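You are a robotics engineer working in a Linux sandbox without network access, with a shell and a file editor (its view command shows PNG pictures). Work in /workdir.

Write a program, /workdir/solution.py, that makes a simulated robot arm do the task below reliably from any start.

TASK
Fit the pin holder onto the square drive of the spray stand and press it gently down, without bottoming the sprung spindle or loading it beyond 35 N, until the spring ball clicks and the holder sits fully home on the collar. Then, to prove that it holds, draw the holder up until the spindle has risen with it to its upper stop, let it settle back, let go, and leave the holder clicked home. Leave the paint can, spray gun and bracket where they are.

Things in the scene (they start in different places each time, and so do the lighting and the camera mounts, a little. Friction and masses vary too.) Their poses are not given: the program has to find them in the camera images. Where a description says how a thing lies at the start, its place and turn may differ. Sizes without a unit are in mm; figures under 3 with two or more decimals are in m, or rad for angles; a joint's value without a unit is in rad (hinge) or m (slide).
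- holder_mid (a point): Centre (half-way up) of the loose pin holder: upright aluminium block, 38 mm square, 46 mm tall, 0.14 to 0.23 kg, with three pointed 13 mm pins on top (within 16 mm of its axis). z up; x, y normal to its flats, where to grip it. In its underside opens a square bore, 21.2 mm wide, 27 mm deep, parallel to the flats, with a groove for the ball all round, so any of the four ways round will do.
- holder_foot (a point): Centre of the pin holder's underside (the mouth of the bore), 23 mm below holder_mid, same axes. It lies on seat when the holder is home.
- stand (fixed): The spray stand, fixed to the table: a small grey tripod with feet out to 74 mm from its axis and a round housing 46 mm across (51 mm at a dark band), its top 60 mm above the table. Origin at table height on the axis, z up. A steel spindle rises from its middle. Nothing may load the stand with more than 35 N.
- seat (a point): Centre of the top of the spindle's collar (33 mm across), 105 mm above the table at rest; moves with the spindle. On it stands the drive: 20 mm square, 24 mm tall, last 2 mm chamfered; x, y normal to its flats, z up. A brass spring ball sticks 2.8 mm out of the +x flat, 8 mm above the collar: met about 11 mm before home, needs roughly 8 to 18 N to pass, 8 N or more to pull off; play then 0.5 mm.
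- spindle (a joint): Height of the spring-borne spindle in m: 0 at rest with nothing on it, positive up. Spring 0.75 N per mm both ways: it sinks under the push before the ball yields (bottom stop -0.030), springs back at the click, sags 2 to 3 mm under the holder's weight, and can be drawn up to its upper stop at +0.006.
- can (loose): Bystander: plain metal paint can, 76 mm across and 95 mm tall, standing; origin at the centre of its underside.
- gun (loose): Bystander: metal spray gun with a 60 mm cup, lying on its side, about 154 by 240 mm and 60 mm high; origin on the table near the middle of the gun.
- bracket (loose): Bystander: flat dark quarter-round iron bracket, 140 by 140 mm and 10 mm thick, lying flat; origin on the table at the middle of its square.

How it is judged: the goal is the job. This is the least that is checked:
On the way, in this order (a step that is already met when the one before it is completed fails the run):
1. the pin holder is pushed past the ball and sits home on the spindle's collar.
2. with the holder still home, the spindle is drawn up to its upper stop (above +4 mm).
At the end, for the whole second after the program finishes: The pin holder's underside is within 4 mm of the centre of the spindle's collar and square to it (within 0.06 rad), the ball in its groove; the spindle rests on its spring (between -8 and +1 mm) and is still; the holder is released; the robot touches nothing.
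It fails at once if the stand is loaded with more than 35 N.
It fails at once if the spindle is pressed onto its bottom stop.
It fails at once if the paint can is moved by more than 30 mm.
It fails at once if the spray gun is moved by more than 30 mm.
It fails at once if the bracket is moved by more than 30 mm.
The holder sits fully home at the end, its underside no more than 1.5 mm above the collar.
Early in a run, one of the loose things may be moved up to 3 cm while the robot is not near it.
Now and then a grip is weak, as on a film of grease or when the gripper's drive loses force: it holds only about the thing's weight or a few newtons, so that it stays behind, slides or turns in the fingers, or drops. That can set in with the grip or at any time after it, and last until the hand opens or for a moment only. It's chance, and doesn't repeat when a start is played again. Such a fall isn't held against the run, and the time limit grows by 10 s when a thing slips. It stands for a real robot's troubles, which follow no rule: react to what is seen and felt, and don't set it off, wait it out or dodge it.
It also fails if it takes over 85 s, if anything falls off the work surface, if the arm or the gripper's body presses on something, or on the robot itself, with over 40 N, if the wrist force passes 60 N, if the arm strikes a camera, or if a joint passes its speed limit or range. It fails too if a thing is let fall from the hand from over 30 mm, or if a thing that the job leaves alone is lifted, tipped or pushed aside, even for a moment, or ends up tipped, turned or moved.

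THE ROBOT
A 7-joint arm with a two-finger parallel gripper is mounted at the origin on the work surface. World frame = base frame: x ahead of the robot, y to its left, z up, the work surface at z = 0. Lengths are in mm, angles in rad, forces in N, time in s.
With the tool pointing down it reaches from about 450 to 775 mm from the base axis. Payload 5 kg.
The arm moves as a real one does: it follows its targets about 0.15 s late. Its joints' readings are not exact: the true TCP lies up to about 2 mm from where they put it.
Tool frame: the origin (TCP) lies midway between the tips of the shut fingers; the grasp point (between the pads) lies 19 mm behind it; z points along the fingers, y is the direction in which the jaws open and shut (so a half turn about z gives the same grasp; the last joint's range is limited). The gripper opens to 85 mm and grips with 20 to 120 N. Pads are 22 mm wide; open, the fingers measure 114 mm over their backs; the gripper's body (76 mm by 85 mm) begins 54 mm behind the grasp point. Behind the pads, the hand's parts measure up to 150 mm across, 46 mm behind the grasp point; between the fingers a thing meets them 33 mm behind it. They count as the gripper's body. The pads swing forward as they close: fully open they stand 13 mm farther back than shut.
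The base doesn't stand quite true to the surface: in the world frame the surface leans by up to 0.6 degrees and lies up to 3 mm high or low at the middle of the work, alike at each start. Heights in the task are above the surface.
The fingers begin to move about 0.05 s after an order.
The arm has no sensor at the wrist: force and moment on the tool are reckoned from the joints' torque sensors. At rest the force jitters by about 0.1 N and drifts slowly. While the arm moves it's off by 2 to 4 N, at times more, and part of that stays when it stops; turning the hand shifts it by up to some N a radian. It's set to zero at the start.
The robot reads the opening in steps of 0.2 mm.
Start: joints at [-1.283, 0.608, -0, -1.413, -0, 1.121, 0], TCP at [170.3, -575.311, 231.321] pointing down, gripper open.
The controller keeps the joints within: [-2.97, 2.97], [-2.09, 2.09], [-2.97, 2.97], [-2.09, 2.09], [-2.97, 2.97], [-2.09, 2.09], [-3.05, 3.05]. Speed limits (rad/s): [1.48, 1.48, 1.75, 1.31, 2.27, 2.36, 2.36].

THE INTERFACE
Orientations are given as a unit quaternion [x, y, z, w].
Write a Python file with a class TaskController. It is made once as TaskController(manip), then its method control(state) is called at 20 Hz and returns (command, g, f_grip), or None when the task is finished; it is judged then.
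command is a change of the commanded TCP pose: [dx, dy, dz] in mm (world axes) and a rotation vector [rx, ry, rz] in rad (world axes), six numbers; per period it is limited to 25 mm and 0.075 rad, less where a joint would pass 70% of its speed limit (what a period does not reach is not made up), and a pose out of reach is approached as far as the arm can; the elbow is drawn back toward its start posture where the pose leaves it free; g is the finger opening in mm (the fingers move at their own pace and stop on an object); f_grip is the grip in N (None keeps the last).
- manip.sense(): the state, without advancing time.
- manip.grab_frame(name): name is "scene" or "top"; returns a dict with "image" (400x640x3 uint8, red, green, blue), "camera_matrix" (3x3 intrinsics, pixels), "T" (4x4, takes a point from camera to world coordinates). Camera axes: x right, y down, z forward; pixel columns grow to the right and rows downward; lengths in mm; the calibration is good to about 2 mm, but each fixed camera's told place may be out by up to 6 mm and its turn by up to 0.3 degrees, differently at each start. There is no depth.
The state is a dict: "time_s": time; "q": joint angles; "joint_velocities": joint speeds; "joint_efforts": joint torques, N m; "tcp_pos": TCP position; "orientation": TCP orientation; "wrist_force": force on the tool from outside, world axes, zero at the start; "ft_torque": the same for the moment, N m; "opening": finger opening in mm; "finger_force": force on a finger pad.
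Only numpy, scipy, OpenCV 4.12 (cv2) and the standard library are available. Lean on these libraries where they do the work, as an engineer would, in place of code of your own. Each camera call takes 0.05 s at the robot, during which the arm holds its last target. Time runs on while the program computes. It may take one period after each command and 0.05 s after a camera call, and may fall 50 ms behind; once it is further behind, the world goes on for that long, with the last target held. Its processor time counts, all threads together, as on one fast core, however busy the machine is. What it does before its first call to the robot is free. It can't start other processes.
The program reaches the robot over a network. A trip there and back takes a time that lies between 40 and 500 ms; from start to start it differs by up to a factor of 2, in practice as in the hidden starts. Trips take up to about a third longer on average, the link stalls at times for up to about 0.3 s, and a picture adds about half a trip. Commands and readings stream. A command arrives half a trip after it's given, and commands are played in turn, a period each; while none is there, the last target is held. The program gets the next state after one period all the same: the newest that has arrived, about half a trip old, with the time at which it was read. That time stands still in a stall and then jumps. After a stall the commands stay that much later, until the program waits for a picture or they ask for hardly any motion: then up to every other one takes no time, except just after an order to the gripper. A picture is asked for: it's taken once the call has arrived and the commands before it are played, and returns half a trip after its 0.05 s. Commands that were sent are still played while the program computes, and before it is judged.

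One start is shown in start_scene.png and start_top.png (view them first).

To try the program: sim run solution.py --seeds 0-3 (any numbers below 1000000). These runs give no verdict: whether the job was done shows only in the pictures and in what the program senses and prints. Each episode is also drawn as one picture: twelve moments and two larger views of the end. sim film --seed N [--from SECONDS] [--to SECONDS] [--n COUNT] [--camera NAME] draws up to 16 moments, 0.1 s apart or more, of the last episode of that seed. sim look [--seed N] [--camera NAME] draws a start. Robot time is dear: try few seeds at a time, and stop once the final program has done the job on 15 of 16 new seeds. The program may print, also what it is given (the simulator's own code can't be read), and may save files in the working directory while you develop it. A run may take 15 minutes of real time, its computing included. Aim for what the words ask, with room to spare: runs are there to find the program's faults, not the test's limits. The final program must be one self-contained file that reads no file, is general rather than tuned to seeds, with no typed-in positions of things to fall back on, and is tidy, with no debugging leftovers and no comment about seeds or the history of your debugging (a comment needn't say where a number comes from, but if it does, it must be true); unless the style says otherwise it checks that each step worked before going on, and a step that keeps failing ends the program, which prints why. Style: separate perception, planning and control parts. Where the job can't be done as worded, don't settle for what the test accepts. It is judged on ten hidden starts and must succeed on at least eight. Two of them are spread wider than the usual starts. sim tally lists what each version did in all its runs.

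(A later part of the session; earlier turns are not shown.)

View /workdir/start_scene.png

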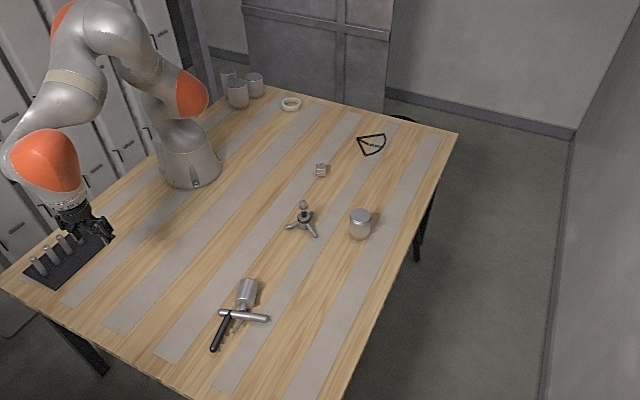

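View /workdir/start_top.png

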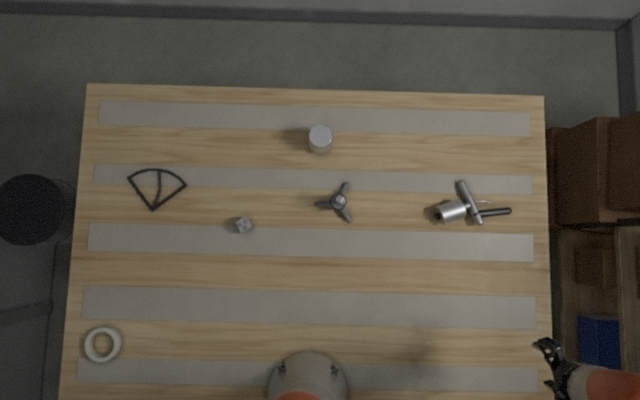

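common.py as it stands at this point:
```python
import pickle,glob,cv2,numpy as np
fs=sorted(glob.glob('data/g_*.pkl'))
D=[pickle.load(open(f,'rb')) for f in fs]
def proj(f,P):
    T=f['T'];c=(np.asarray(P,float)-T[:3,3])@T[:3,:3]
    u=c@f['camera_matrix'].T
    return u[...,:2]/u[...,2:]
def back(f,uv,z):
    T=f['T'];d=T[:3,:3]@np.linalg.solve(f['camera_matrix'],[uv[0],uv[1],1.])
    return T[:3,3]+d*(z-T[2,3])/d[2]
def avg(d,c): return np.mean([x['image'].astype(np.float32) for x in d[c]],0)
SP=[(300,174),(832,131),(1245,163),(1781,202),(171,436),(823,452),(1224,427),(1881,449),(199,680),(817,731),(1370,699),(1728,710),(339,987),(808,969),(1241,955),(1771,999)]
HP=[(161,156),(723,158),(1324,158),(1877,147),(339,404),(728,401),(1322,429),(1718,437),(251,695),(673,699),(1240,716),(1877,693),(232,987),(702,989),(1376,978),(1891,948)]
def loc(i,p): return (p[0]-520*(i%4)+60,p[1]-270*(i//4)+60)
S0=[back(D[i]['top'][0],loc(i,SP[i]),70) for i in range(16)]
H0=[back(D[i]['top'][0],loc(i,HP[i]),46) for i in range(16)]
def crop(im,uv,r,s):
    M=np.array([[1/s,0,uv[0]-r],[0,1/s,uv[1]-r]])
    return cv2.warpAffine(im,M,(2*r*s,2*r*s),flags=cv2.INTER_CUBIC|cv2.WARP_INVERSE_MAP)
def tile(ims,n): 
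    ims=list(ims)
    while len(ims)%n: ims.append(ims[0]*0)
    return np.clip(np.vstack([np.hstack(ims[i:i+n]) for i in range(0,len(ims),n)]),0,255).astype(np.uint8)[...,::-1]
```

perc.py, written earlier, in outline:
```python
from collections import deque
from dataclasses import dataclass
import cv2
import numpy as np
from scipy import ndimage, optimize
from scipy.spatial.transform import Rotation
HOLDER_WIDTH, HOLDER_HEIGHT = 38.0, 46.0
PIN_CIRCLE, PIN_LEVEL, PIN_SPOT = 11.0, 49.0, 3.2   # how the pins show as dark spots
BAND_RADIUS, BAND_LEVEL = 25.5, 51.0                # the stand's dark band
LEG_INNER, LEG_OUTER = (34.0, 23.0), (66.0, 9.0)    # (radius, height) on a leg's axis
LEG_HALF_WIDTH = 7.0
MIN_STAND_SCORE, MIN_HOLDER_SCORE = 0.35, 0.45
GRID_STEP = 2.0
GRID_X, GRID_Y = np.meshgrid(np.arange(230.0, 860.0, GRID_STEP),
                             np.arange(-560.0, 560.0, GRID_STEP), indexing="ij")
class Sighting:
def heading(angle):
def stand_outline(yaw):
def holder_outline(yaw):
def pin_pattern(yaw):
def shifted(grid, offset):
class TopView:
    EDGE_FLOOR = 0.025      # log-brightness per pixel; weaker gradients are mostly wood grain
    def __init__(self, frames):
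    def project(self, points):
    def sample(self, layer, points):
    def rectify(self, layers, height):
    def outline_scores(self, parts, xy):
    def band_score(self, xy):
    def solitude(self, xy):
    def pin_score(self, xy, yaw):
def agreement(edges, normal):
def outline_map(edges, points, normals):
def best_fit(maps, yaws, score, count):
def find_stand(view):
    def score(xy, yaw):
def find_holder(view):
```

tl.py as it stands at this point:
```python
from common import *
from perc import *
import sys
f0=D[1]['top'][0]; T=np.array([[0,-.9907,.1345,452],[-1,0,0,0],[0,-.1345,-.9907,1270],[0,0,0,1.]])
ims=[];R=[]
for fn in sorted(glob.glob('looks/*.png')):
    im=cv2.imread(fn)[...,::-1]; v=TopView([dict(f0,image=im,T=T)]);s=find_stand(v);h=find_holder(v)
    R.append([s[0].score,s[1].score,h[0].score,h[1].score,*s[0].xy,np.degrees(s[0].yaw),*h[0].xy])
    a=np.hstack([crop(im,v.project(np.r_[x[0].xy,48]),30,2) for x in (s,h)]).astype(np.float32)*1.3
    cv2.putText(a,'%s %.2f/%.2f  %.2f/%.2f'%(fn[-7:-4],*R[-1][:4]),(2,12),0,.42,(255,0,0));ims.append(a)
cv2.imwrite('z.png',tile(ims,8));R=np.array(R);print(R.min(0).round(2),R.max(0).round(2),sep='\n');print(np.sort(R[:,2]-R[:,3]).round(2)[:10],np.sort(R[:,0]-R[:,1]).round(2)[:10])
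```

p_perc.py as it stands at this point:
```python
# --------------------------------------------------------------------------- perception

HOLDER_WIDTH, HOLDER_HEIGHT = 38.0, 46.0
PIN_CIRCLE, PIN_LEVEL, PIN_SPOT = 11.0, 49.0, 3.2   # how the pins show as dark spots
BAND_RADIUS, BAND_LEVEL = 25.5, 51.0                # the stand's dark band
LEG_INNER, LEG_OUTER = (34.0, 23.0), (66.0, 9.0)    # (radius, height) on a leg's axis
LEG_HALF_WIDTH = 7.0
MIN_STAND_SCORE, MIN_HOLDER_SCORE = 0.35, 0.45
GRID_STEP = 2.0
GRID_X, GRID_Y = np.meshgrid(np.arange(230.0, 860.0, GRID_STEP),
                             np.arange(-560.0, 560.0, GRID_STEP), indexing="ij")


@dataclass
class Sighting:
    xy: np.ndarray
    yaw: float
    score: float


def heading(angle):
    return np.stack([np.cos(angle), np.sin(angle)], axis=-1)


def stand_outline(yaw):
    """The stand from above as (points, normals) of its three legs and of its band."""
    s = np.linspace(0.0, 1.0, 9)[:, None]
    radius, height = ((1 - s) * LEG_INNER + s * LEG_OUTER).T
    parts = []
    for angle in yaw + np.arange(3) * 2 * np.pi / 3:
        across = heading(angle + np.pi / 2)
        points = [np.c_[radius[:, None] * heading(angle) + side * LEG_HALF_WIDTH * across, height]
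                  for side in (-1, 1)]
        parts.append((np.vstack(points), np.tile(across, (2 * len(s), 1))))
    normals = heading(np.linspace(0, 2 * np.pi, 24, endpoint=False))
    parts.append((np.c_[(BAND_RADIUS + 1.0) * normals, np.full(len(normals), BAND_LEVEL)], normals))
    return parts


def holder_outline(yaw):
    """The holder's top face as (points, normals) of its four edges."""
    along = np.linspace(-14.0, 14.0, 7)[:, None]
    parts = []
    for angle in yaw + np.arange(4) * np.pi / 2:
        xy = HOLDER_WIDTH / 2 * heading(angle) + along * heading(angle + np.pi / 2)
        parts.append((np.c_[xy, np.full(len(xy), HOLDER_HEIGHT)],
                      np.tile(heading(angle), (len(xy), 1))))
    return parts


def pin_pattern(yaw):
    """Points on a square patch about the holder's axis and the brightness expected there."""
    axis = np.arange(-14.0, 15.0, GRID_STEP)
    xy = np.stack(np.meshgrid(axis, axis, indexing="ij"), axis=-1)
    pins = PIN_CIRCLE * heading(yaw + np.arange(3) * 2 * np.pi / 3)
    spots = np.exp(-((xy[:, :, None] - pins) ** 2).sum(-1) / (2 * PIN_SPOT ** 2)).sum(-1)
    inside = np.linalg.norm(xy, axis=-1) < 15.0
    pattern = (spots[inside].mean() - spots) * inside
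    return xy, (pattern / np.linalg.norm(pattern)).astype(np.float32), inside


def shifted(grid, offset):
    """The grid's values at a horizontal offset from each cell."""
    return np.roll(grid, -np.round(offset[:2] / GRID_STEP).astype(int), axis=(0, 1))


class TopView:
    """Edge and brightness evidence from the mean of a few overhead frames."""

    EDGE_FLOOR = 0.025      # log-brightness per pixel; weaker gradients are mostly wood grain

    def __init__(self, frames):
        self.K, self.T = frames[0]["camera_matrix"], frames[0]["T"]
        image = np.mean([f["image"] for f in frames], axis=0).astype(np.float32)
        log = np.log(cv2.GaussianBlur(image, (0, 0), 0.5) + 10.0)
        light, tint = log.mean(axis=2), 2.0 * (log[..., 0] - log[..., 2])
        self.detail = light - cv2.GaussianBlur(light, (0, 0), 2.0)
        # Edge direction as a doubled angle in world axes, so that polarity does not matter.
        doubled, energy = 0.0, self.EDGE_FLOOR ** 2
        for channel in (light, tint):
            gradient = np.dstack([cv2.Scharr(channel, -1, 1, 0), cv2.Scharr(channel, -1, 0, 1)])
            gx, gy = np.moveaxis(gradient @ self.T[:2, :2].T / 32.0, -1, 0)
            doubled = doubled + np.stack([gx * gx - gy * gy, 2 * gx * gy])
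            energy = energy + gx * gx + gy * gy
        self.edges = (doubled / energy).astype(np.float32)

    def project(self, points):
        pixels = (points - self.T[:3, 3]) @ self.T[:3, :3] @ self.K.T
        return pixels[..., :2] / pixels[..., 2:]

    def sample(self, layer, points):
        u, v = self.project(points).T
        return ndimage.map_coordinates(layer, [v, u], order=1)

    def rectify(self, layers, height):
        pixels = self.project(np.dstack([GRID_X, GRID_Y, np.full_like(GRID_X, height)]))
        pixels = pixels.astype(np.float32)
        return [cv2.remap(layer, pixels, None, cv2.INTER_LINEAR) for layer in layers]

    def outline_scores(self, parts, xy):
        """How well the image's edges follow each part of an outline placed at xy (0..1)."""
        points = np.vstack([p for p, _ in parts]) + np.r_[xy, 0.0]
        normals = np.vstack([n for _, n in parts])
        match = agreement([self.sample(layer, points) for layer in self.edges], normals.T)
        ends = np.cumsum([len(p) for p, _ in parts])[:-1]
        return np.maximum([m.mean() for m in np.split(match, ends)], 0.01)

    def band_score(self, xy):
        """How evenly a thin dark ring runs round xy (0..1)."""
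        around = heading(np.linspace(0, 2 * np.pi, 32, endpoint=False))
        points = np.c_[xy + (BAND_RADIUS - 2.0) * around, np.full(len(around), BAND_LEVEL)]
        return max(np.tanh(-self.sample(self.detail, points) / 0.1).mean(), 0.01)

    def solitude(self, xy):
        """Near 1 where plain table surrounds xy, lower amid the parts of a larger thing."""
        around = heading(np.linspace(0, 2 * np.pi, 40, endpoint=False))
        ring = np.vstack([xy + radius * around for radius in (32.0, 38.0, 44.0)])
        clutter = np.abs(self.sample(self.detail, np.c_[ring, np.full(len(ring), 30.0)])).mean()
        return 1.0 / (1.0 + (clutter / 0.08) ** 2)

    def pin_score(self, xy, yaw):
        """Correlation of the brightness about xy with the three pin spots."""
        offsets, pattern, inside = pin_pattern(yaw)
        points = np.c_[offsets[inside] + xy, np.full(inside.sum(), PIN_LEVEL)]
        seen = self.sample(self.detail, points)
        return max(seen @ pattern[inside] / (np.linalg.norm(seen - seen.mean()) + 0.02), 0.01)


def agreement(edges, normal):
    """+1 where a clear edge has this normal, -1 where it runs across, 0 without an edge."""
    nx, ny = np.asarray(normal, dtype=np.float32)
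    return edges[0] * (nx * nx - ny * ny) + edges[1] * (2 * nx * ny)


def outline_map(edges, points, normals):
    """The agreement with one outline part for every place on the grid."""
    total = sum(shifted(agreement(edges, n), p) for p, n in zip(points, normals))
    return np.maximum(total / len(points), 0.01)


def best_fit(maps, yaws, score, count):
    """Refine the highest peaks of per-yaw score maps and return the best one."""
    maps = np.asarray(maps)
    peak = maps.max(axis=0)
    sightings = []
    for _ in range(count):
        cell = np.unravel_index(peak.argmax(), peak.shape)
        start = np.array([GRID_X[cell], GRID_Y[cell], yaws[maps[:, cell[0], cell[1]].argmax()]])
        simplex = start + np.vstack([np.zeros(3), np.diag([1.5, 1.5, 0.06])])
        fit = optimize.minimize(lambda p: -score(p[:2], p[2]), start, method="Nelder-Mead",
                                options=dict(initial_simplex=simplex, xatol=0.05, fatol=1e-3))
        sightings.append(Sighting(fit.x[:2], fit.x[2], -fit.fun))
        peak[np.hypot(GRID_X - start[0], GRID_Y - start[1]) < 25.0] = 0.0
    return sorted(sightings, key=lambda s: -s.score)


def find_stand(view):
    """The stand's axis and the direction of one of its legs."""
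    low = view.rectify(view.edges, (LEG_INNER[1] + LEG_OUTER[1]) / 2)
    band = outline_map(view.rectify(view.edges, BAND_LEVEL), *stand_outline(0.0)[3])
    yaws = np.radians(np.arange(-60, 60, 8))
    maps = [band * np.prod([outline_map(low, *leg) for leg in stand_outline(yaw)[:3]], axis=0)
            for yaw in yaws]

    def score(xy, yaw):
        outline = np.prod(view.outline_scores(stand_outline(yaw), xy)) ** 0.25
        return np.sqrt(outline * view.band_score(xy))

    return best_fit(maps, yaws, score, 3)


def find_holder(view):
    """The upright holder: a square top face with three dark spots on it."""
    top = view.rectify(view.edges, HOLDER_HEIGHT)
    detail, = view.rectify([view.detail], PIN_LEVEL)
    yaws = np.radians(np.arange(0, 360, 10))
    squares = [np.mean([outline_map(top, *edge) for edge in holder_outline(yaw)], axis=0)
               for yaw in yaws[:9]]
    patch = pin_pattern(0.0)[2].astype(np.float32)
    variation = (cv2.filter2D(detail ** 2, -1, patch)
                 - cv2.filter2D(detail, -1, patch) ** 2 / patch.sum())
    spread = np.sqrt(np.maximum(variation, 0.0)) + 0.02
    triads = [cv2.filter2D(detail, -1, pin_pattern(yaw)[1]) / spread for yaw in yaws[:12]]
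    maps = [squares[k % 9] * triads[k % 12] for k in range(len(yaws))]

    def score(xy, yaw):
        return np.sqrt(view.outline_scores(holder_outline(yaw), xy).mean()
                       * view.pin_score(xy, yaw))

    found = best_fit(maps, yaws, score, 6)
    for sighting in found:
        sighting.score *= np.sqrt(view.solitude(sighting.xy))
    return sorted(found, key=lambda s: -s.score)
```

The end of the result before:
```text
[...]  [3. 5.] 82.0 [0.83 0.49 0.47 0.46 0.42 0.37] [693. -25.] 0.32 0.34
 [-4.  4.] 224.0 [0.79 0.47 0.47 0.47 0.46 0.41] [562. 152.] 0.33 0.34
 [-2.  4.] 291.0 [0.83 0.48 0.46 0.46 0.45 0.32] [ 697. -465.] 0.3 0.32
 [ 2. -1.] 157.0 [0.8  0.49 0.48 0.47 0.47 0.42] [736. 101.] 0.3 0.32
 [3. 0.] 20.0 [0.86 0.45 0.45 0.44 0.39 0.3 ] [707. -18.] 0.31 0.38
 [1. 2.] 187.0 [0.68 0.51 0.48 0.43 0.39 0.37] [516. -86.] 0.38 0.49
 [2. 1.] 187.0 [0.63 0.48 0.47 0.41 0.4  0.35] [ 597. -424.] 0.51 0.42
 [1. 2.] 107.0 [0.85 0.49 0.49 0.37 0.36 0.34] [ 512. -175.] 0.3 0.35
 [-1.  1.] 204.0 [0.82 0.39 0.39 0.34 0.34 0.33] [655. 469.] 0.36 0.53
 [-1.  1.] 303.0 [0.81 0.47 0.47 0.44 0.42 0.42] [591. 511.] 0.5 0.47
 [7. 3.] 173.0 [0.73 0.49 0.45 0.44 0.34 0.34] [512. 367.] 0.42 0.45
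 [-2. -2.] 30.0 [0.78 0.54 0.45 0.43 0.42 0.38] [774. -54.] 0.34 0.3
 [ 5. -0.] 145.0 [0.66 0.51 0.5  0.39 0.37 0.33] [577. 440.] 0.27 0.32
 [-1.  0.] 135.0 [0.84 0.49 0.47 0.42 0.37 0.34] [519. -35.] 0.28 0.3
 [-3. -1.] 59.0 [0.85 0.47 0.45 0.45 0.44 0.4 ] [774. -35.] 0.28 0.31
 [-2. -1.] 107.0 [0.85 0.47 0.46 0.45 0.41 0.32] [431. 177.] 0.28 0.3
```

```bash
cd /workdir; cat > tc.py <<'E'
from common import *
from perc import *
f0=D[1]['top'][0]; T=np.array([[0,-.9907,.1345,452],[-1,0,0,0],[0,-.1345,-.9907,1270],[0,0,0,1.]])
FR=[[dict(f0,image=cv2.imread(fn)[...,::-1],T=T)] for fn in sorted(glob.glob('looks/*.png'))]+[d['top'] for d in D]
A=[];B=[]
for fr in FR:
    v=TopView(fr);h=find_holder(v);l=np.log(fr[0]['image']+10.);tint=l[...,0]-l[...,2];Y=l.mean(2)
    for k,x in enumerate(h):
        o,_,ins=pin_pattern(0);P=np.c_[o[ins]+x.xy,np.full(ins.sum(),47)]
        a=heading(np.linspace(0,6.28,40));Q=np.c_[x.xy+45*a,np.zeros(40)]
        (B if k else A).append([v.outline_scores(holder_outline(x.yaw),x.xy).mean(),v.pin_score(x.xy,x.yaw),v.solitude(x.xy),v.sample(tint,P).mean()-np.percentile(v.sample(tint,Q),10),np.percentile(v.sample(Y,P),50)-np.median(v.sample(Y,Q))])
A=np.array(A);B=np.array(B);np.savez('AB',A=A,B=B)
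for X in (A,B): print(np.percentile(X,[0,2,10,50,90,98,100],axis=0).round(2))
for w in (.5,.6,.7,.8):
  for u in (.25,.5,1):
    f=lambda X:X[:,0]**(1-w)*X[:,1]**w*X[:,2]**u
    print(w,u,np.sort(f(A))[:4].round(2),np.sort(f(B))[-4:].round(2))
E
python3 tc.py
```

```text
[[ 0.53  0.55  0.81 -0.31 -0.22]
 [ 0.55  0.56  0.87 -0.29 -0.18]
 [ 0.66  0.78  0.89 -0.26 -0.12]
 [ 0.81  0.88  0.93 -0.09  0.02]
 [ 0.89  0.93  0.96 -0.07  0.22]
 [ 0.91  0.94  0.97 -0.05  0.31]
 [ 0.92  0.95  0.98 -0.05  0.41]]
[[ 0.19  0.27  0.33 -0.16 -0.96]
 [ 0.24  0.4   0.38 -0.08 -0.8 ]
 [ 0.36  0.45  0.47 -0.02 -0.61]
 [ 0.45  0.55  0.79  0.15 -0.2 ]
 [ 0.57  0.63  0.98  0.28  0.05]
 [ 0.63  0.67  0.99  0.34  0.32]
 [ 0.7   0.75  0.99  0.37  0.45]]
0.5 0.25 [0.54 0.56 0.64 0.65] [0.54 0.55 0.56 0.6 ]
0.5 0.5 [0.54 0.55 0.63 0.63] [0.53 0.54 0.55 0.57]
0.5 1 [0.53 0.54 0.6  0.61] [0.51 0.52 0.52 0.52]
0.6 0.25 [0.54 0.56 0.62 0.65] [0.55 0.55 0.55 0.59]
0.6 0.5 [0.54 0.55 0.61 0.63] [0.54 0.54 0.54 0.57]
0.6 1 [0.53 0.54 0.59 0.6 ] [0.52 0.52 0.52 0.53]
0.7 0.25 [0.54 0.56 0.6  0.65] [0.57 0.57 0.57 0.59]
0.7 0.5 [0.54 0.55 0.59 0.64] [0.56 0.56 0.56 0.57]
0.7 1 [0.53 0.54 0.57 0.6 ] [0.54 0.54 0.55 0.56]
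0.8 0.25 [0.54 0.56 0.58 0.66] [0.6  0.6  0.6  0.61]
0.8 0.5 [0.54 0.55 0.57 0.64] [0.58 0.58 0.59 0.61]
0.8 1 [0.53 0.54 0.55 0.61] [0.57 0.57 0.57 0.6 ]
```

```bash
cd /workdir; python3 - <<'E'
s=open('p_perc.py').read()
a=s.index('    def solitude'); b=s.index('    def pin_score')
s=s[:a]+'''    def lone_metal_score(self, xy):
        """Near 1 for a small patch that is greyer than the plain table all round it."""
        around = heading(np.linspace(0, 2 * np.pi, 40, endpoint=False))
        face, ring = (np.c_[np.vstack([xy + r * around for r in radii]), np.full(120, height)]
                      for radii, height in (((4, 9, 14), HOLDER_HEIGHT), ((32, 38, 44), 30.0)))
        clutter = np.abs(self.sample(self.detail, ring)).mean()
        warmth = self.sample(self.tint, face).mean() - np.percentile(self.sample(self.tint, ring), 10)
        return (0.75 - 0.25 * np.tanh(warmth / 0.08)) / np.hypot(1.0, clutter / 0.08)

'''+s[b:]
s=s.replace("sighting.score *= np.sqrt(view.solitude(sighting.xy))","sighting.score *= view.lone_metal_score(sighting.xy)")
s=s.replace("light, tint = log.mean","light, self.tint = log.mean").replace("in (light, tint)","in (light, self.tint)")
open('p_perc.py','w').write(s)
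E
cat p_head.py p_perc.py > perc.py; python3 tl.py
python3 - <<'E'
s=open('/workdir/p_perc.py').read()
s=s.replace("MIN_STAND_SCORE, MIN_HOLDER_SCORE = 0.35, 0.45","MIN_STAND_SCORE, MIN_HOLDER_SCORE = 0.3, 0.45")
s=s.replace('''    """Refine the highest peaks of per-yaw score maps and return the best one."""
    maps = np.asarray(maps)
    peak = maps.max(axis=0)
''','''    """Refine the highest peaks of per-yaw score maps, within the region if one is given."""
    maps = np.asarray(maps)
    peak = maps.max(axis=0) * region
''').replace("def best_fit(maps, yaws, score, count):","def refine_peaks(maps, yaws, score, count, region=True):")
s=s.replace("    return sorted(sightings, key=lambda s: -s.score)\n","    return sightings\n")
s=s.replace("    return best_fit(maps, yaws, score, 3)","""    best = max(refine_peaks(maps, yaws, score, 4), key=lambda s: s.score)
    return best if best.score > MIN_STAND_SCORE else None""")
s=s.replace("def find_holder(view):\n    \"\"\"The upright holder: a square top face with three dark spots on it.\"\"\"","def find_holder(view, region=True):\n    \"\"\"The upright holder on the table: a square top face with three dark spots on it.\"\"\"")
s=s.replace("best_fit(maps, yaws, score, 6)","refine_peaks(maps, yaws, score, 6, region)")
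s=s.replace("    return sorted(found, key=lambda s: -s.score)","""    best = max(found, key=lambda s: s.score)
    return best if best.score > MIN_HOLDER_SCORE else None""")
s=s.replace('''def shifted(grid''','''def distance_map(xy):
    return np.hypot(GRID_X - xy[0], GRID_Y - xy[1])


def shifted(grid''').replace("np.hypot(GRID_X - start[0], GRID_Y - start[1]) < 25.0","distance_map(start) < 25.0")
open('/workdir/p_perc.py','w').write(s)
E
cat > p_rest.py <<'E'

# --------------------------------------------------------------------------- planning

PERIOD = 0.05
DRIVE_WIDTH, DRIVE_HEIGHT, DRIVE_TOP = 20.0, 24.0, 129.0
BALL_DEPTH = 13.0           # the holder's foot meets the ball this far below the drive's top
SPRING = 0.75               # N per mm
UPPER_STOP, PLAY = 6.0, 0.5
GRIP_HEIGHT = 14.0          # TCP above the holder's foot; keeps the pins clear of the palm
HOVER = 35.0                # the carried holder's foot above the drive's top
TOUCH_SKEW = np.radians(15.0)
YAW_RANGE = 2.0
# Peak rates of a free move: azimuth, radius, height, hand turn.  They keep every joint
# below the speed at which the controller would cut a command short.
PEAK_RATES = np.array([0.85, 170.0, 220.0, 1.4])


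@dataclass
class Drive:
    """The square drive at rest, in the robot's own coordinates."""
    xy: np.ndarray
    yaw: float
    top: float


def wrap(angle, period=2 * np.pi):
    return (angle + period / 2) % period - period / 2


def jaw_axis(yaw):
    return heading(yaw + np.pi / 2)


def square_yaw(flat_yaw, near):
    """The hand's yaw, closest to near and within its range, that lines up with a square."""
    near = np.clip(near, -YAW_RANGE + np.pi / 4, YAW_RANGE - np.pi / 4)
    return near + wrap(flat_yaw - near, np.pi / 2)


def arc_path(start, goal):
    """Poses (x, y, z, yaw), one per period, on a smooth path that swings round the base."""
    a, b = (np.array([np.arctan2(p[1], p[0]), np.hypot(p[0], p[1]), p[2], p[3]])
            for p in (start, goal))
    span = np.abs(b - a)
    span[3] = max(span[3], abs((b - a)[3] - (b - a)[0]))
    duration = max(1.5 * np.max(span / PEAK_RATES),
                   0.06 * np.sqrt(np.linalg.norm(goal[:3] - start[:3])), PERIOD)
    for u in np.linspace(0.0, 1.0, int(np.ceil(duration / PERIOD)) + 1)[1:]:
        azimuth, radius, z, yaw = a + (b - a) * u * u * (3 - 2 * u)
        yield np.r_[radius * heading(azimuth), z, yaw]


def drive_span(skew):
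    """The drive's width between parallel pads that are turned by skew from its flats."""
    return DRIVE_WIDTH * (np.abs(np.cos(skew)) + np.abs(np.sin(skew)))


def fit_drive(yaws, extents, guess):
    """Centre and yaw of the drive from its extents (low, high) along two jaw axes."""
    extents = np.asarray(extents)
    xy = np.linalg.solve(jaw_axis(np.asarray(yaws)), extents.mean(axis=1))
    trials = guess + np.radians(np.arange(-45.0, 45.0, 0.1))
    misfit = np.diff(extents).T - drive_span(np.asarray(yaws) - trials[:, None])
    # An error common to both widths says little about the yaw, so it weighs less.
    cost = np.hypot(misfit[:, 0] - misfit[:, 1], 0.1 * misfit.sum(axis=1))
    best = cost.argmin()
    return xy, trials[best], np.abs(misfit[best]).max()


# --------------------------------------------------------------------------- control

class StepFailed(Exception):
    pass


class Arm:
    """Streams motions.  Its generator methods yield one command per period."""

    TOUCH_FORCE = 0.3       # on the finger force, which is the mean over the two pads
    FINGER_LEAD = 4.0       # most that a feeling finger is ordered ahead of its reading
    PRESS_LIMIT = 27.0      # most that the spindle is pressed down; its stop is at 30

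    def __init__(self, state):
        self.state = state
        self.target = self.pose
        self.opening, self.grip = 85.0, 20.0

    @property
    def pose(self):
        x_axis = Rotation.from_quat(self.state["orientation"]).as_matrix()[:, 0]
        return np.r_[self.state["tcp_pos"], np.arctan2(x_axis[1], x_axis[0])]

    @property
    def force(self):
        return np.asarray(self.state["wrist_force"])

    @property
    def time(self):
        return self.state["time_s"]

    @property
    def touching(self):
        return self.state["finger_force"] > self.TOUCH_FORCE

    @property
    def holding(self):
        return abs(self.state["opening"] - HOLDER_WIDTH) < 2.0

    def step(self, pose=None):
        pose = self.target if pose is None else np.array(pose, dtype=float)
        change, self.target = pose - self.target, pose
        return np.r_[change[:3], 0.0, 0.0, change[3]]

    def step_to_height(self, z):
        return self.step(np.r_[self.target[:2], z, self.target[3]])

    def wait(self, seconds, until=lambda: False):
        end = self.time + seconds
        while self.time < end and not until():
            yield self.step()

    def near_target(self, tolerance):
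        error = self.pose - self.target
        return np.linalg.norm(error[:3]) < tolerance and abs(error[3]) < 0.01 * tolerance

    def settle(self, tolerance=0.4):
        yield from self.wait(1.5, lambda: self.near_target(tolerance))

    def glide(self, xy=None, z=None, yaw=None):
        """Send a smooth move without waiting for the arm to get there."""
        goal = self.target.copy()
        for index, value in ((slice(0, 2), xy), (2, z), (3, yaw)):
            if value is not None:
                goal[index] = value
        for pose in arc_path(self.target, goal):
            yield self.step(pose)

    def travel(self, xy=None, z=None, yaw=None, tolerance=1.0):
        """Move through free space and check the arrival, making up any shortfall."""
        for _ in range(3):
            yield from self.glide(xy, z, yaw)
            yield from self.settle(tolerance)
            if self.near_target(max(tolerance, 1.0)):
                return
            xy, (z, yaw) = self.target[:2], self.target[2:]
            self.target = self.pose
        raise StepFailed("the arm does not reach its target")

    def mean_force(self, samples=4):
        forces = []
        while len(forces) < samples:
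            then = self.time
            yield self.step()
            if self.time > then:
                forces.append(self.force)
        return np.mean(forces, axis=0)

    def open_to(self, opening):
        self.opening = opening
        yield from self.wait(2.0, lambda: self.state["opening"] > opening - 1.5)

    def clamp(self, grip):
        """Close on the holder; tells whether something of its width is between the pads."""
        self.opening, self.grip = 0.0, grip
        yield from self.wait(1.5, lambda: self.state["opening"] < HOLDER_WIDTH - 5.0
                             or (self.holding and self.state["finger_force"] > 0.5 * grip))
        yield from self.wait(0.15)
        return self.holding

    def feel_top(self, lowest):
        """Lower the shut fingers onto the sprung spindle; returns its height at rest."""
        while not self.touching and self.target[2] > lowest:
            yield self.step_to_height(self.target[2] - 20.0 * PERIOD)
        yield from self.settle(0.8)
        yield from self.wait(0.15)
        if not self.touching:
            return None
        return self.pose[2] + 2.0 * self.state["finger_force"] / SPRING

    def feel_side(self, narrowest):
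        """Close slowly until one pad touches.

        Returns which pad it was (+1 or -1 along the jaw axis) and its place on that axis,
        or None if nothing is met.
        """
        axis, free_force = jaw_axis(self.target[3]), self.force
        deadline = self.time + 6.0
        while not self.touching:
            if self.state["opening"] < narrowest + 0.3 or self.time > deadline:
                return None
            free_force = self.force
            self.opening = max(self.opening - 0.7, self.state["opening"] - self.FINGER_LEAD,
                               narrowest)
            yield self.step()
        self.opening = max(self.opening, self.state["opening"] - 1.5)
        readings = []
        while len(readings) < 4 and self.time < deadline:
            then = self.time
            yield self.step()
            if self.time > then and self.touching:
                readings.append([(self.force - free_force)[:2] @ axis,
                                 self.pose[:2] @ axis, self.state["opening"] / 2])
        if not readings:
            return None
        push, middle, half_gap = np.mean(readings, axis=0)
        side = 1 if push > 0 else -1
        return side, middle + side * half_gap

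    def press(self, free_force, lowest):
        """Press the holder down until the ball clicks, never as far as the bottom stop.

        Returns "click", or "limit" if the allowed force or travel is used up, or "jam".
        """
        peak, still_since = 0.0, self.time
        recent = deque(maxlen=2)
        while self.holding and self.time < still_since + 1.0:
            load = self.force - free_force
            recent.append(load[2])
            push = np.mean(recent)
            peak = max(peak, push)
            if peak > 5.5 and push < peak - 3.5:
                return "click"
            if np.hypot(load[0], load[1]) > 16.0:
                return "jam"
            # The floor allows for the commands that are still on their way to the arm.
            floor = max(self.pose[2] + max(push, 0.0) / SPRING - self.PRESS_LIMIT, lowest)
            z = max(self.target[2] - 10.0 * PERIOD, min(floor, self.target[2]))
            if z < self.target[2] - 0.1:
                still_since = self.time
            yield self.step_to_height(z)
        return "limit"

    def draw_up(self, free_force, level):
        """Draw the holder up until the spindle's upper stop is felt.

        level is the TCP height at which the spindle's spring is slack.
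        """
        stop = level + UPPER_STOP + PLAY
        yield from self.glide(z=stop - 2.5)
        yield from self.settle(0.5)
        start = (yield from self.mean_force(3))[2]
        origin, recent = self.pose[2], deque(maxlen=2)
        while self.holding and self.pose[2] < stop + 2.5 and self.target[2] < stop + 5.0:
            recent.append(start - self.force[2] - SPRING * (self.pose[2] - origin))
            if np.mean(recent) > 1.2 and free_force[2] - self.force[2] > 4.5:
                return True
            yield self.step_to_height(self.target[2] + 1.5 * PERIOD)
        return False


# --------------------------------------------------------------------------- task

class Job:
    def __init__(self, manip, arm):
        self.manip, self.arm = manip, arm
        self.drive = None
        self.camera_shift = np.zeros(2)

    def look(self, frames=2):
        return TopView([self.manip.grab_frame("top") for _ in range(frames)])

    def measure_drive(self, stand):
        arm = self.arm
        xy, yaw = stand.xy.copy(), wrap(stand.yaw, 2 * np.pi / 3)
        first = square_yaw(yaw, 0.0) + TOUCH_SKEW
        arm.opening = 0.0
        yield from arm.travel(xy, DRIVE_TOP + 14.0, first, tolerance=3.0)
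        top = yield from arm.feel_top(DRIVE_TOP - 12.0)
        if top is None:
            raise StepFailed("the drive is not where it was seen")
        yield from arm.glide(z=top + 4.0)
        yield from arm.open_to(58.0)
        yield from arm.travel(z=top - 9.0)
        second = first + np.pi / 2 - 2 * TOUCH_SKEW
        axes, places = jaw_axis(np.array([first, second])), []
        for hand_yaw, axis in zip((first, second), axes):
            arm.opening = 58.0
            yield from arm.travel(xy, yaw=hand_yaw)
            contact = yield from arm.feel_side(30.0)
            place = xy @ axis
            if contact:
                place = contact[1] - contact[0] * drive_span(TOUCH_SKEW) / 2
            places.append(place)
            xy = xy + (place - xy @ axis) * axis
        xy = np.linalg.solve(axes, places)
        print('rough',xy-stand.xy,top)
        extents = []
        for hand_yaw in (second, first):
            axis, extent = jaw_axis(hand_yaw), {}
            for side in (1, -1):
                arm.opening = 42.0
                yield from arm.travel(xy - side * 4.5 * axis, yaw=hand_yaw)
                contact = yield from arm.feel_side(26.0)
                print(side,contact,arm.state['opening'])
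                extent[side] = contact[1]
            extents.append([extent[-1], extent[1]])
            xy = xy + (np.mean(extents[-1]) - xy @ axis) * axis
        xy, fitted, misfit = fit_drive([second, first], extents, yaw)
        print('fine',xy-stand.xy,np.degrees(fitted-yaw),misfit,np.diff(extents).ravel(),arm.time)
        self.drive = Drive(xy, fitted, top)
        self.camera_shift = xy - stand.xy
        yield from arm.open_to(60.0)
        yield from arm.travel(z=top + 25.0, tolerance=10.0)

    def pick(self, holder):
        arm = self.arm
        xy, z = holder.xy + self.camera_shift, self.drive.top - DRIVE_TOP + GRIP_HEIGHT
        yaw = square_yaw(holder.yaw, arm.target[3])
        yield from arm.travel(xy, yaw=yaw, tolerance=3.0)
        yield from arm.travel(z=z)
        ok = yield from arm.clamp(20.0)
        print(ok,arm.state['opening'])
        yield from arm.open_to(56.0)
        yield from arm.glide(z=z + 44.0)
        yield from arm.glide(yaw=yaw - np.sign(yaw) * np.pi / 2)
        yield from arm.travel(z=z)
        ok = yield from arm.clamp(70.0)
        print(ok,arm.state['opening'],arm.time)

    def run(self):
        arm = self.arm
        stand = find_stand(self.look())
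        yield from self.measure_drive(stand)
        holder = find_holder(self.look(), distance_map(stand.xy) > 60.0)
        print(stand,holder)
        yield from self.pick(holder)
        d = self.drive
        entry = d.top + GRIP_HEIGHT
        yield from arm.glide(z=entry + HOVER)
        yield from arm.travel(d.xy, yaw=square_yaw(d.yaw, arm.target[3]))
        yield from arm.travel(z=entry + 8.0)
        free = yield from arm.mean_force()
        r = yield from arm.press(free, entry - 50.0)
        yield from arm.settle(0.8)
        f = yield from arm.mean_force()
        level = arm.pose[2] + (f - free)[2] / SPRING
        print(r, f-free, level - (entry - DRIVE_HEIGHT), arm.time)
        r = yield from arm.draw_up(free, level)
        print(r, arm.pose[2]-level, arm.time)
        yield from arm.glide(z=level - 2.5)
        yield from arm.settle()
        yield from arm.open_to(60.0)
        yield from arm.travel(z=entry + 60.0)


class TaskController:
    def __init__(self, manip):
        self.manip = manip
        self.arm = self.steps = None

    def control(self, state):
        if self.arm is None:
            self.arm = Arm(state)
            self.steps = Job(self.manip, self.arm).run()
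        self.arm.state = state
        try:
            command = next(self.steps)
        except StopIteration:
            return None
        except StepFailed as reason:
            print(f"Stopped: {reason}.")
            return None
        return command, self.arm.opening, self.arm.grip
E
cat > tail.py <<'E'

import pickle
_TC=TaskController
class TaskController(_TC):
    def __init__(s,m):
        super().__init__(m); s.log=[]; s.frames=[]
        g=m.grab_frame
        class M:
            def grab_frame(_,n):
                f=g(n); s.frames.append(f); return f
            sense=m.sense
        s.manip=M()
    def control(s,st):
        try: r=super().control(st)
        except Exception as e:
            import traceback; print(traceback.format_exc()); r=None
        g=s.steps; names=[]
        while g is not None and getattr(g,'gi_frame',None): names.append(g.gi_code.co_name); g=g.gi_yieldfrom
        s.log.append(dict(st,cmd=s.arm.target.copy(),g=s.arm.opening,tag='/'.join(names[1:])))
        if r is None:
            n='/workdir/logs/%d.pkl'%int(s.frames[0]['T'][0,3]*1000); print(n)
            pickle.dump(s.log,open(n,'wb')); pickle.dump(s.frames,open(n+'f','wb'))
        return r
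E
mkdir -p logs; cat p_head.py p_perc.py p_rest.py tail.py > dev.py; sim run dev.py --seeds 1-2
```

```text
[ 4.6000e-01  3.0000e-02  5.3000e-01  2.0000e-01  4.2660e+02 -2.8630e+02
 -3.9820e+01  4.0562e+02 -3.0186e+02]
[8.1000e-01 4.4000e-01 8.7000e-01 5.7000e-01 7.0147e+02 2.8976e+02
 4.3310e+01 7.0857e+02 3.3222e+02]
[0.17 0.19 0.27 0.28 0.29 0.31 0.33 0.34 0.34 0.36] [0.14 0.16 0.19 0.2  0.21 0.23 0.25 0.28 0.29 0.29]
seed 1: ran (44.82 s, 0.6 s of it while the program computed)
  peaks (forces smoothed over 0.04 s; joint_speed as a share of its limit): {'wrist_N': 12.36, 'joint_speed': 0.51}
  printed:
    rough [ 5.85583525 -4.70433671] 131.73430734849256
    1 (1, np.float64(-502.3695025544497)) 32.49
    -1 (-1, np.float64(-525.6161843969564)) 28.310000000000002
    1 (1, np.float64(-577.0688254717562)) 27.55
    -1 (-1, np.float64(-600.4322915858669)) 32.870000000000005
    fine [ 5.37098989 -6.52991883] -0.19999999999936416 1.1987010882984066 [23.24668184 23.36346611] 19.3917
    Sighting(xy=array([ 612.43553612, -164.50072931]), yaw=np.float64(0.6322113077308695), score=np.float64(0.6773259043693542)) Sighting(xy=array([558.21931894, 167.32290315]), yaw=np.float64(3.919043270357143), score=np.float64(0.7750267502746766))
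    True 37.81
    True 37.05 28.7917
    click [-0.76148863  0.11232263  7.41203418] 1.1606778257155668 37.3917
    True 7.793957318384457 41.2417
    /workdir/logs/433665.pkl
seed 2: ran (22.67 s, 0.23 s of it while the program computed)
  peaks (forces smoothed over 0.04 s; joint_speed as a share of its limit): {'wrist_N': 11.98, 'joint_speed': 0.51}
  printed:
    rough [ 0.00000000e+00 -2.84217094e-14] 131.05602094671278
    1 (1, np.float64(-180.43276579795403)) 36.1
    -1 (-1, np.float64(-203.89858499730866)) 26.03
    1 None 26.03
    Traceback (most recent call last):
      File "/workdir/dev.py", line 594, in control
        try: r=super().control(st)
               ~~~~~~~~~~~~~~~^^^^
      File "/workdir/dev.py", line 574, in control
        command = next(self.steps)
      File "/workdir/dev.py", line 540, in run
        yield from self.measure_drive(stand)
      File "/workdir/dev.py", line 512, in measure_drive
        extent[side] = contact[1]
                       ~~~~~~~^^^
    TypeError: 'NoneType' object is not subscriptable
    
    /workdir/logs/444981.pkl
seed 1 drawn, picture: /workdir/pics/film_19_1.png
seed 2 drawn, picture: /workdir/pics/film_19_2.png
2 run
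```

```bash
cd /workdir; cat > plot.py <<'E'
import pickle,sys,numpy as np,cv2
L=pickle.load(open(sys.argv[1],'rb'));t0,t1=map(float,sys.argv[2:4])
L=[r for r in L if t0<=r['time_s']<=t1];t=np.array([r['time_s'] for r in L])
P=[('z',[[r['tcp_pos'][2] for r in L],[r['cmd'][2] for r in L]]),('Fz',[[r['wrist_force'][2] for r in L]]),('Fxy',[[r['wrist_force'][k] for r in L] for k in(0,1)]),('open',[[r['opening'] for r in L],[r['g'] for r in L]]),('ff',[[r['finger_force'] for r in L]])]
W=1600;H=230;out=[]
for n,ys in P:
    im=np.full((H,W,3),255,np.uint8);ys=np.array(ys);lo,hi=ys.min()-.1,ys.max()+.1
    X=lambda t:50+(t-t0)/(t1-t0)*(W-60);Y=lambda y:H-15-(y-lo)/(hi-lo)*(H-25)
    st=min(s for s in(.2,.5,1,2,5,10,20,50) if (hi-lo)/s<12)
    for y in np.arange(np.ceil(lo/st)*st,hi,st): cv2.line(im,(50,int(Y(y))),(W,int(Y(y))),(225,)*3);cv2.putText(im,'%g'%round(y,1),(2,int(Y(y))+4),0,.4,0)
    for x in np.arange(np.ceil(t0),t1): cv2.line(im,(int(X(x)),0),(int(X(x)),H),(225,)*3);cv2.putText(im,'%d'%x,(int(X(x)),H-2),0,.4,0)
    for y,c in zip(ys,[(200,0,0),(0,0,220)]): cv2.polylines(im,[np.c_[X(t),Y(y)].astype(np.int32)],False,c,1,cv2.LINE_AA)
    cv2.putText(im,n,(60,15),0,.5,0);out.append(im)
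cv2.imwrite('z.png',np.vstack(out))
E
python3 plot.py logs/433665.pkl 32 44; python3 - <<'E'
import pickle
L=pickle.load(open('/workdir/logs/433665.pkl','rb'));p=None
for r in L:
    if r['tag']!=p: p=r['tag'];print('%.2f'%r['time_s'],p,end=' | ')
E
```

View /workdir/z.png

View /workdir/pics/film_19_1.png

```text
0.00 measure_drive/travel/glide | 3.13 measure_drive/travel/settle/wait | 3.44 measure_drive/feel_top | 4.34 measure_drive/feel_top/settle/wait | 4.69 measure_drive/feel_top/wait | 4.85 measure_drive/glide | 5.04 measure_drive/open_to/wait | 5.68 measure_drive/travel/glide | 5.94 measure_drive/travel/settle/wait | 6.34 measure_drive/travel/glide | 6.38 measure_drive/feel_side | 8.09 measure_drive/travel/glide | 9.24 measure_drive/travel/settle/wait | 9.58 measure_drive/feel_side | 11.79 measure_drive/travel/glide | 11.94 measure_drive/travel/settle/wait | 12.28 measure_drive/feel_side | 13.19 measure_drive/travel/glide | 13.39 measure_drive/travel/settle/wait | 13.74 measure_drive/feel_side | 14.94 measure_drive/travel/glide | 16.09 measure_drive/travel/settle/wait | 16.49 measure_drive/feel_side | 17.84 measure_drive/travel/glide | 18.05 measure_drive/travel/settle/wait | 18.44 measure_drive/feel_side | 19.39 measure_drive/open_to/wait | 19.83 measure_drive/travel/glide | 20.19 measure_drive/travel/settle/wait | 20.44 pick/travel/glide | 22.43 pick/travel/settle/wait | 22.78 pick/travel/glide | 23.78 pick/travel/settle/wait | 24.19 pick/clamp/wait | 24.74 pick/open_to/wait | 25.09 pick/glide | 27.19 pick/travel/glide | 27.59 pick/travel/settle/wait | 28.14 pick/clamp/wait | 28.79 glide | 29.93 travel/glide | 31.09 travel/settle/wait | 31.64 travel/glide | 31.99 travel/settle/wait | 32.50 mean_force | 32.69 press | 36.79 settle/wait | 37.17 mean_force | 37.39 draw_up/glide | 37.64 draw_up/settle/wait | 38.09 draw_up/mean_force | 38.24 draw_up | 41.24 glide | 41.44 settle/wait | 41.89 open_to/wait | 42.29 travel/glide | 42.89 travel/settle/wait | 43.34  |
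```

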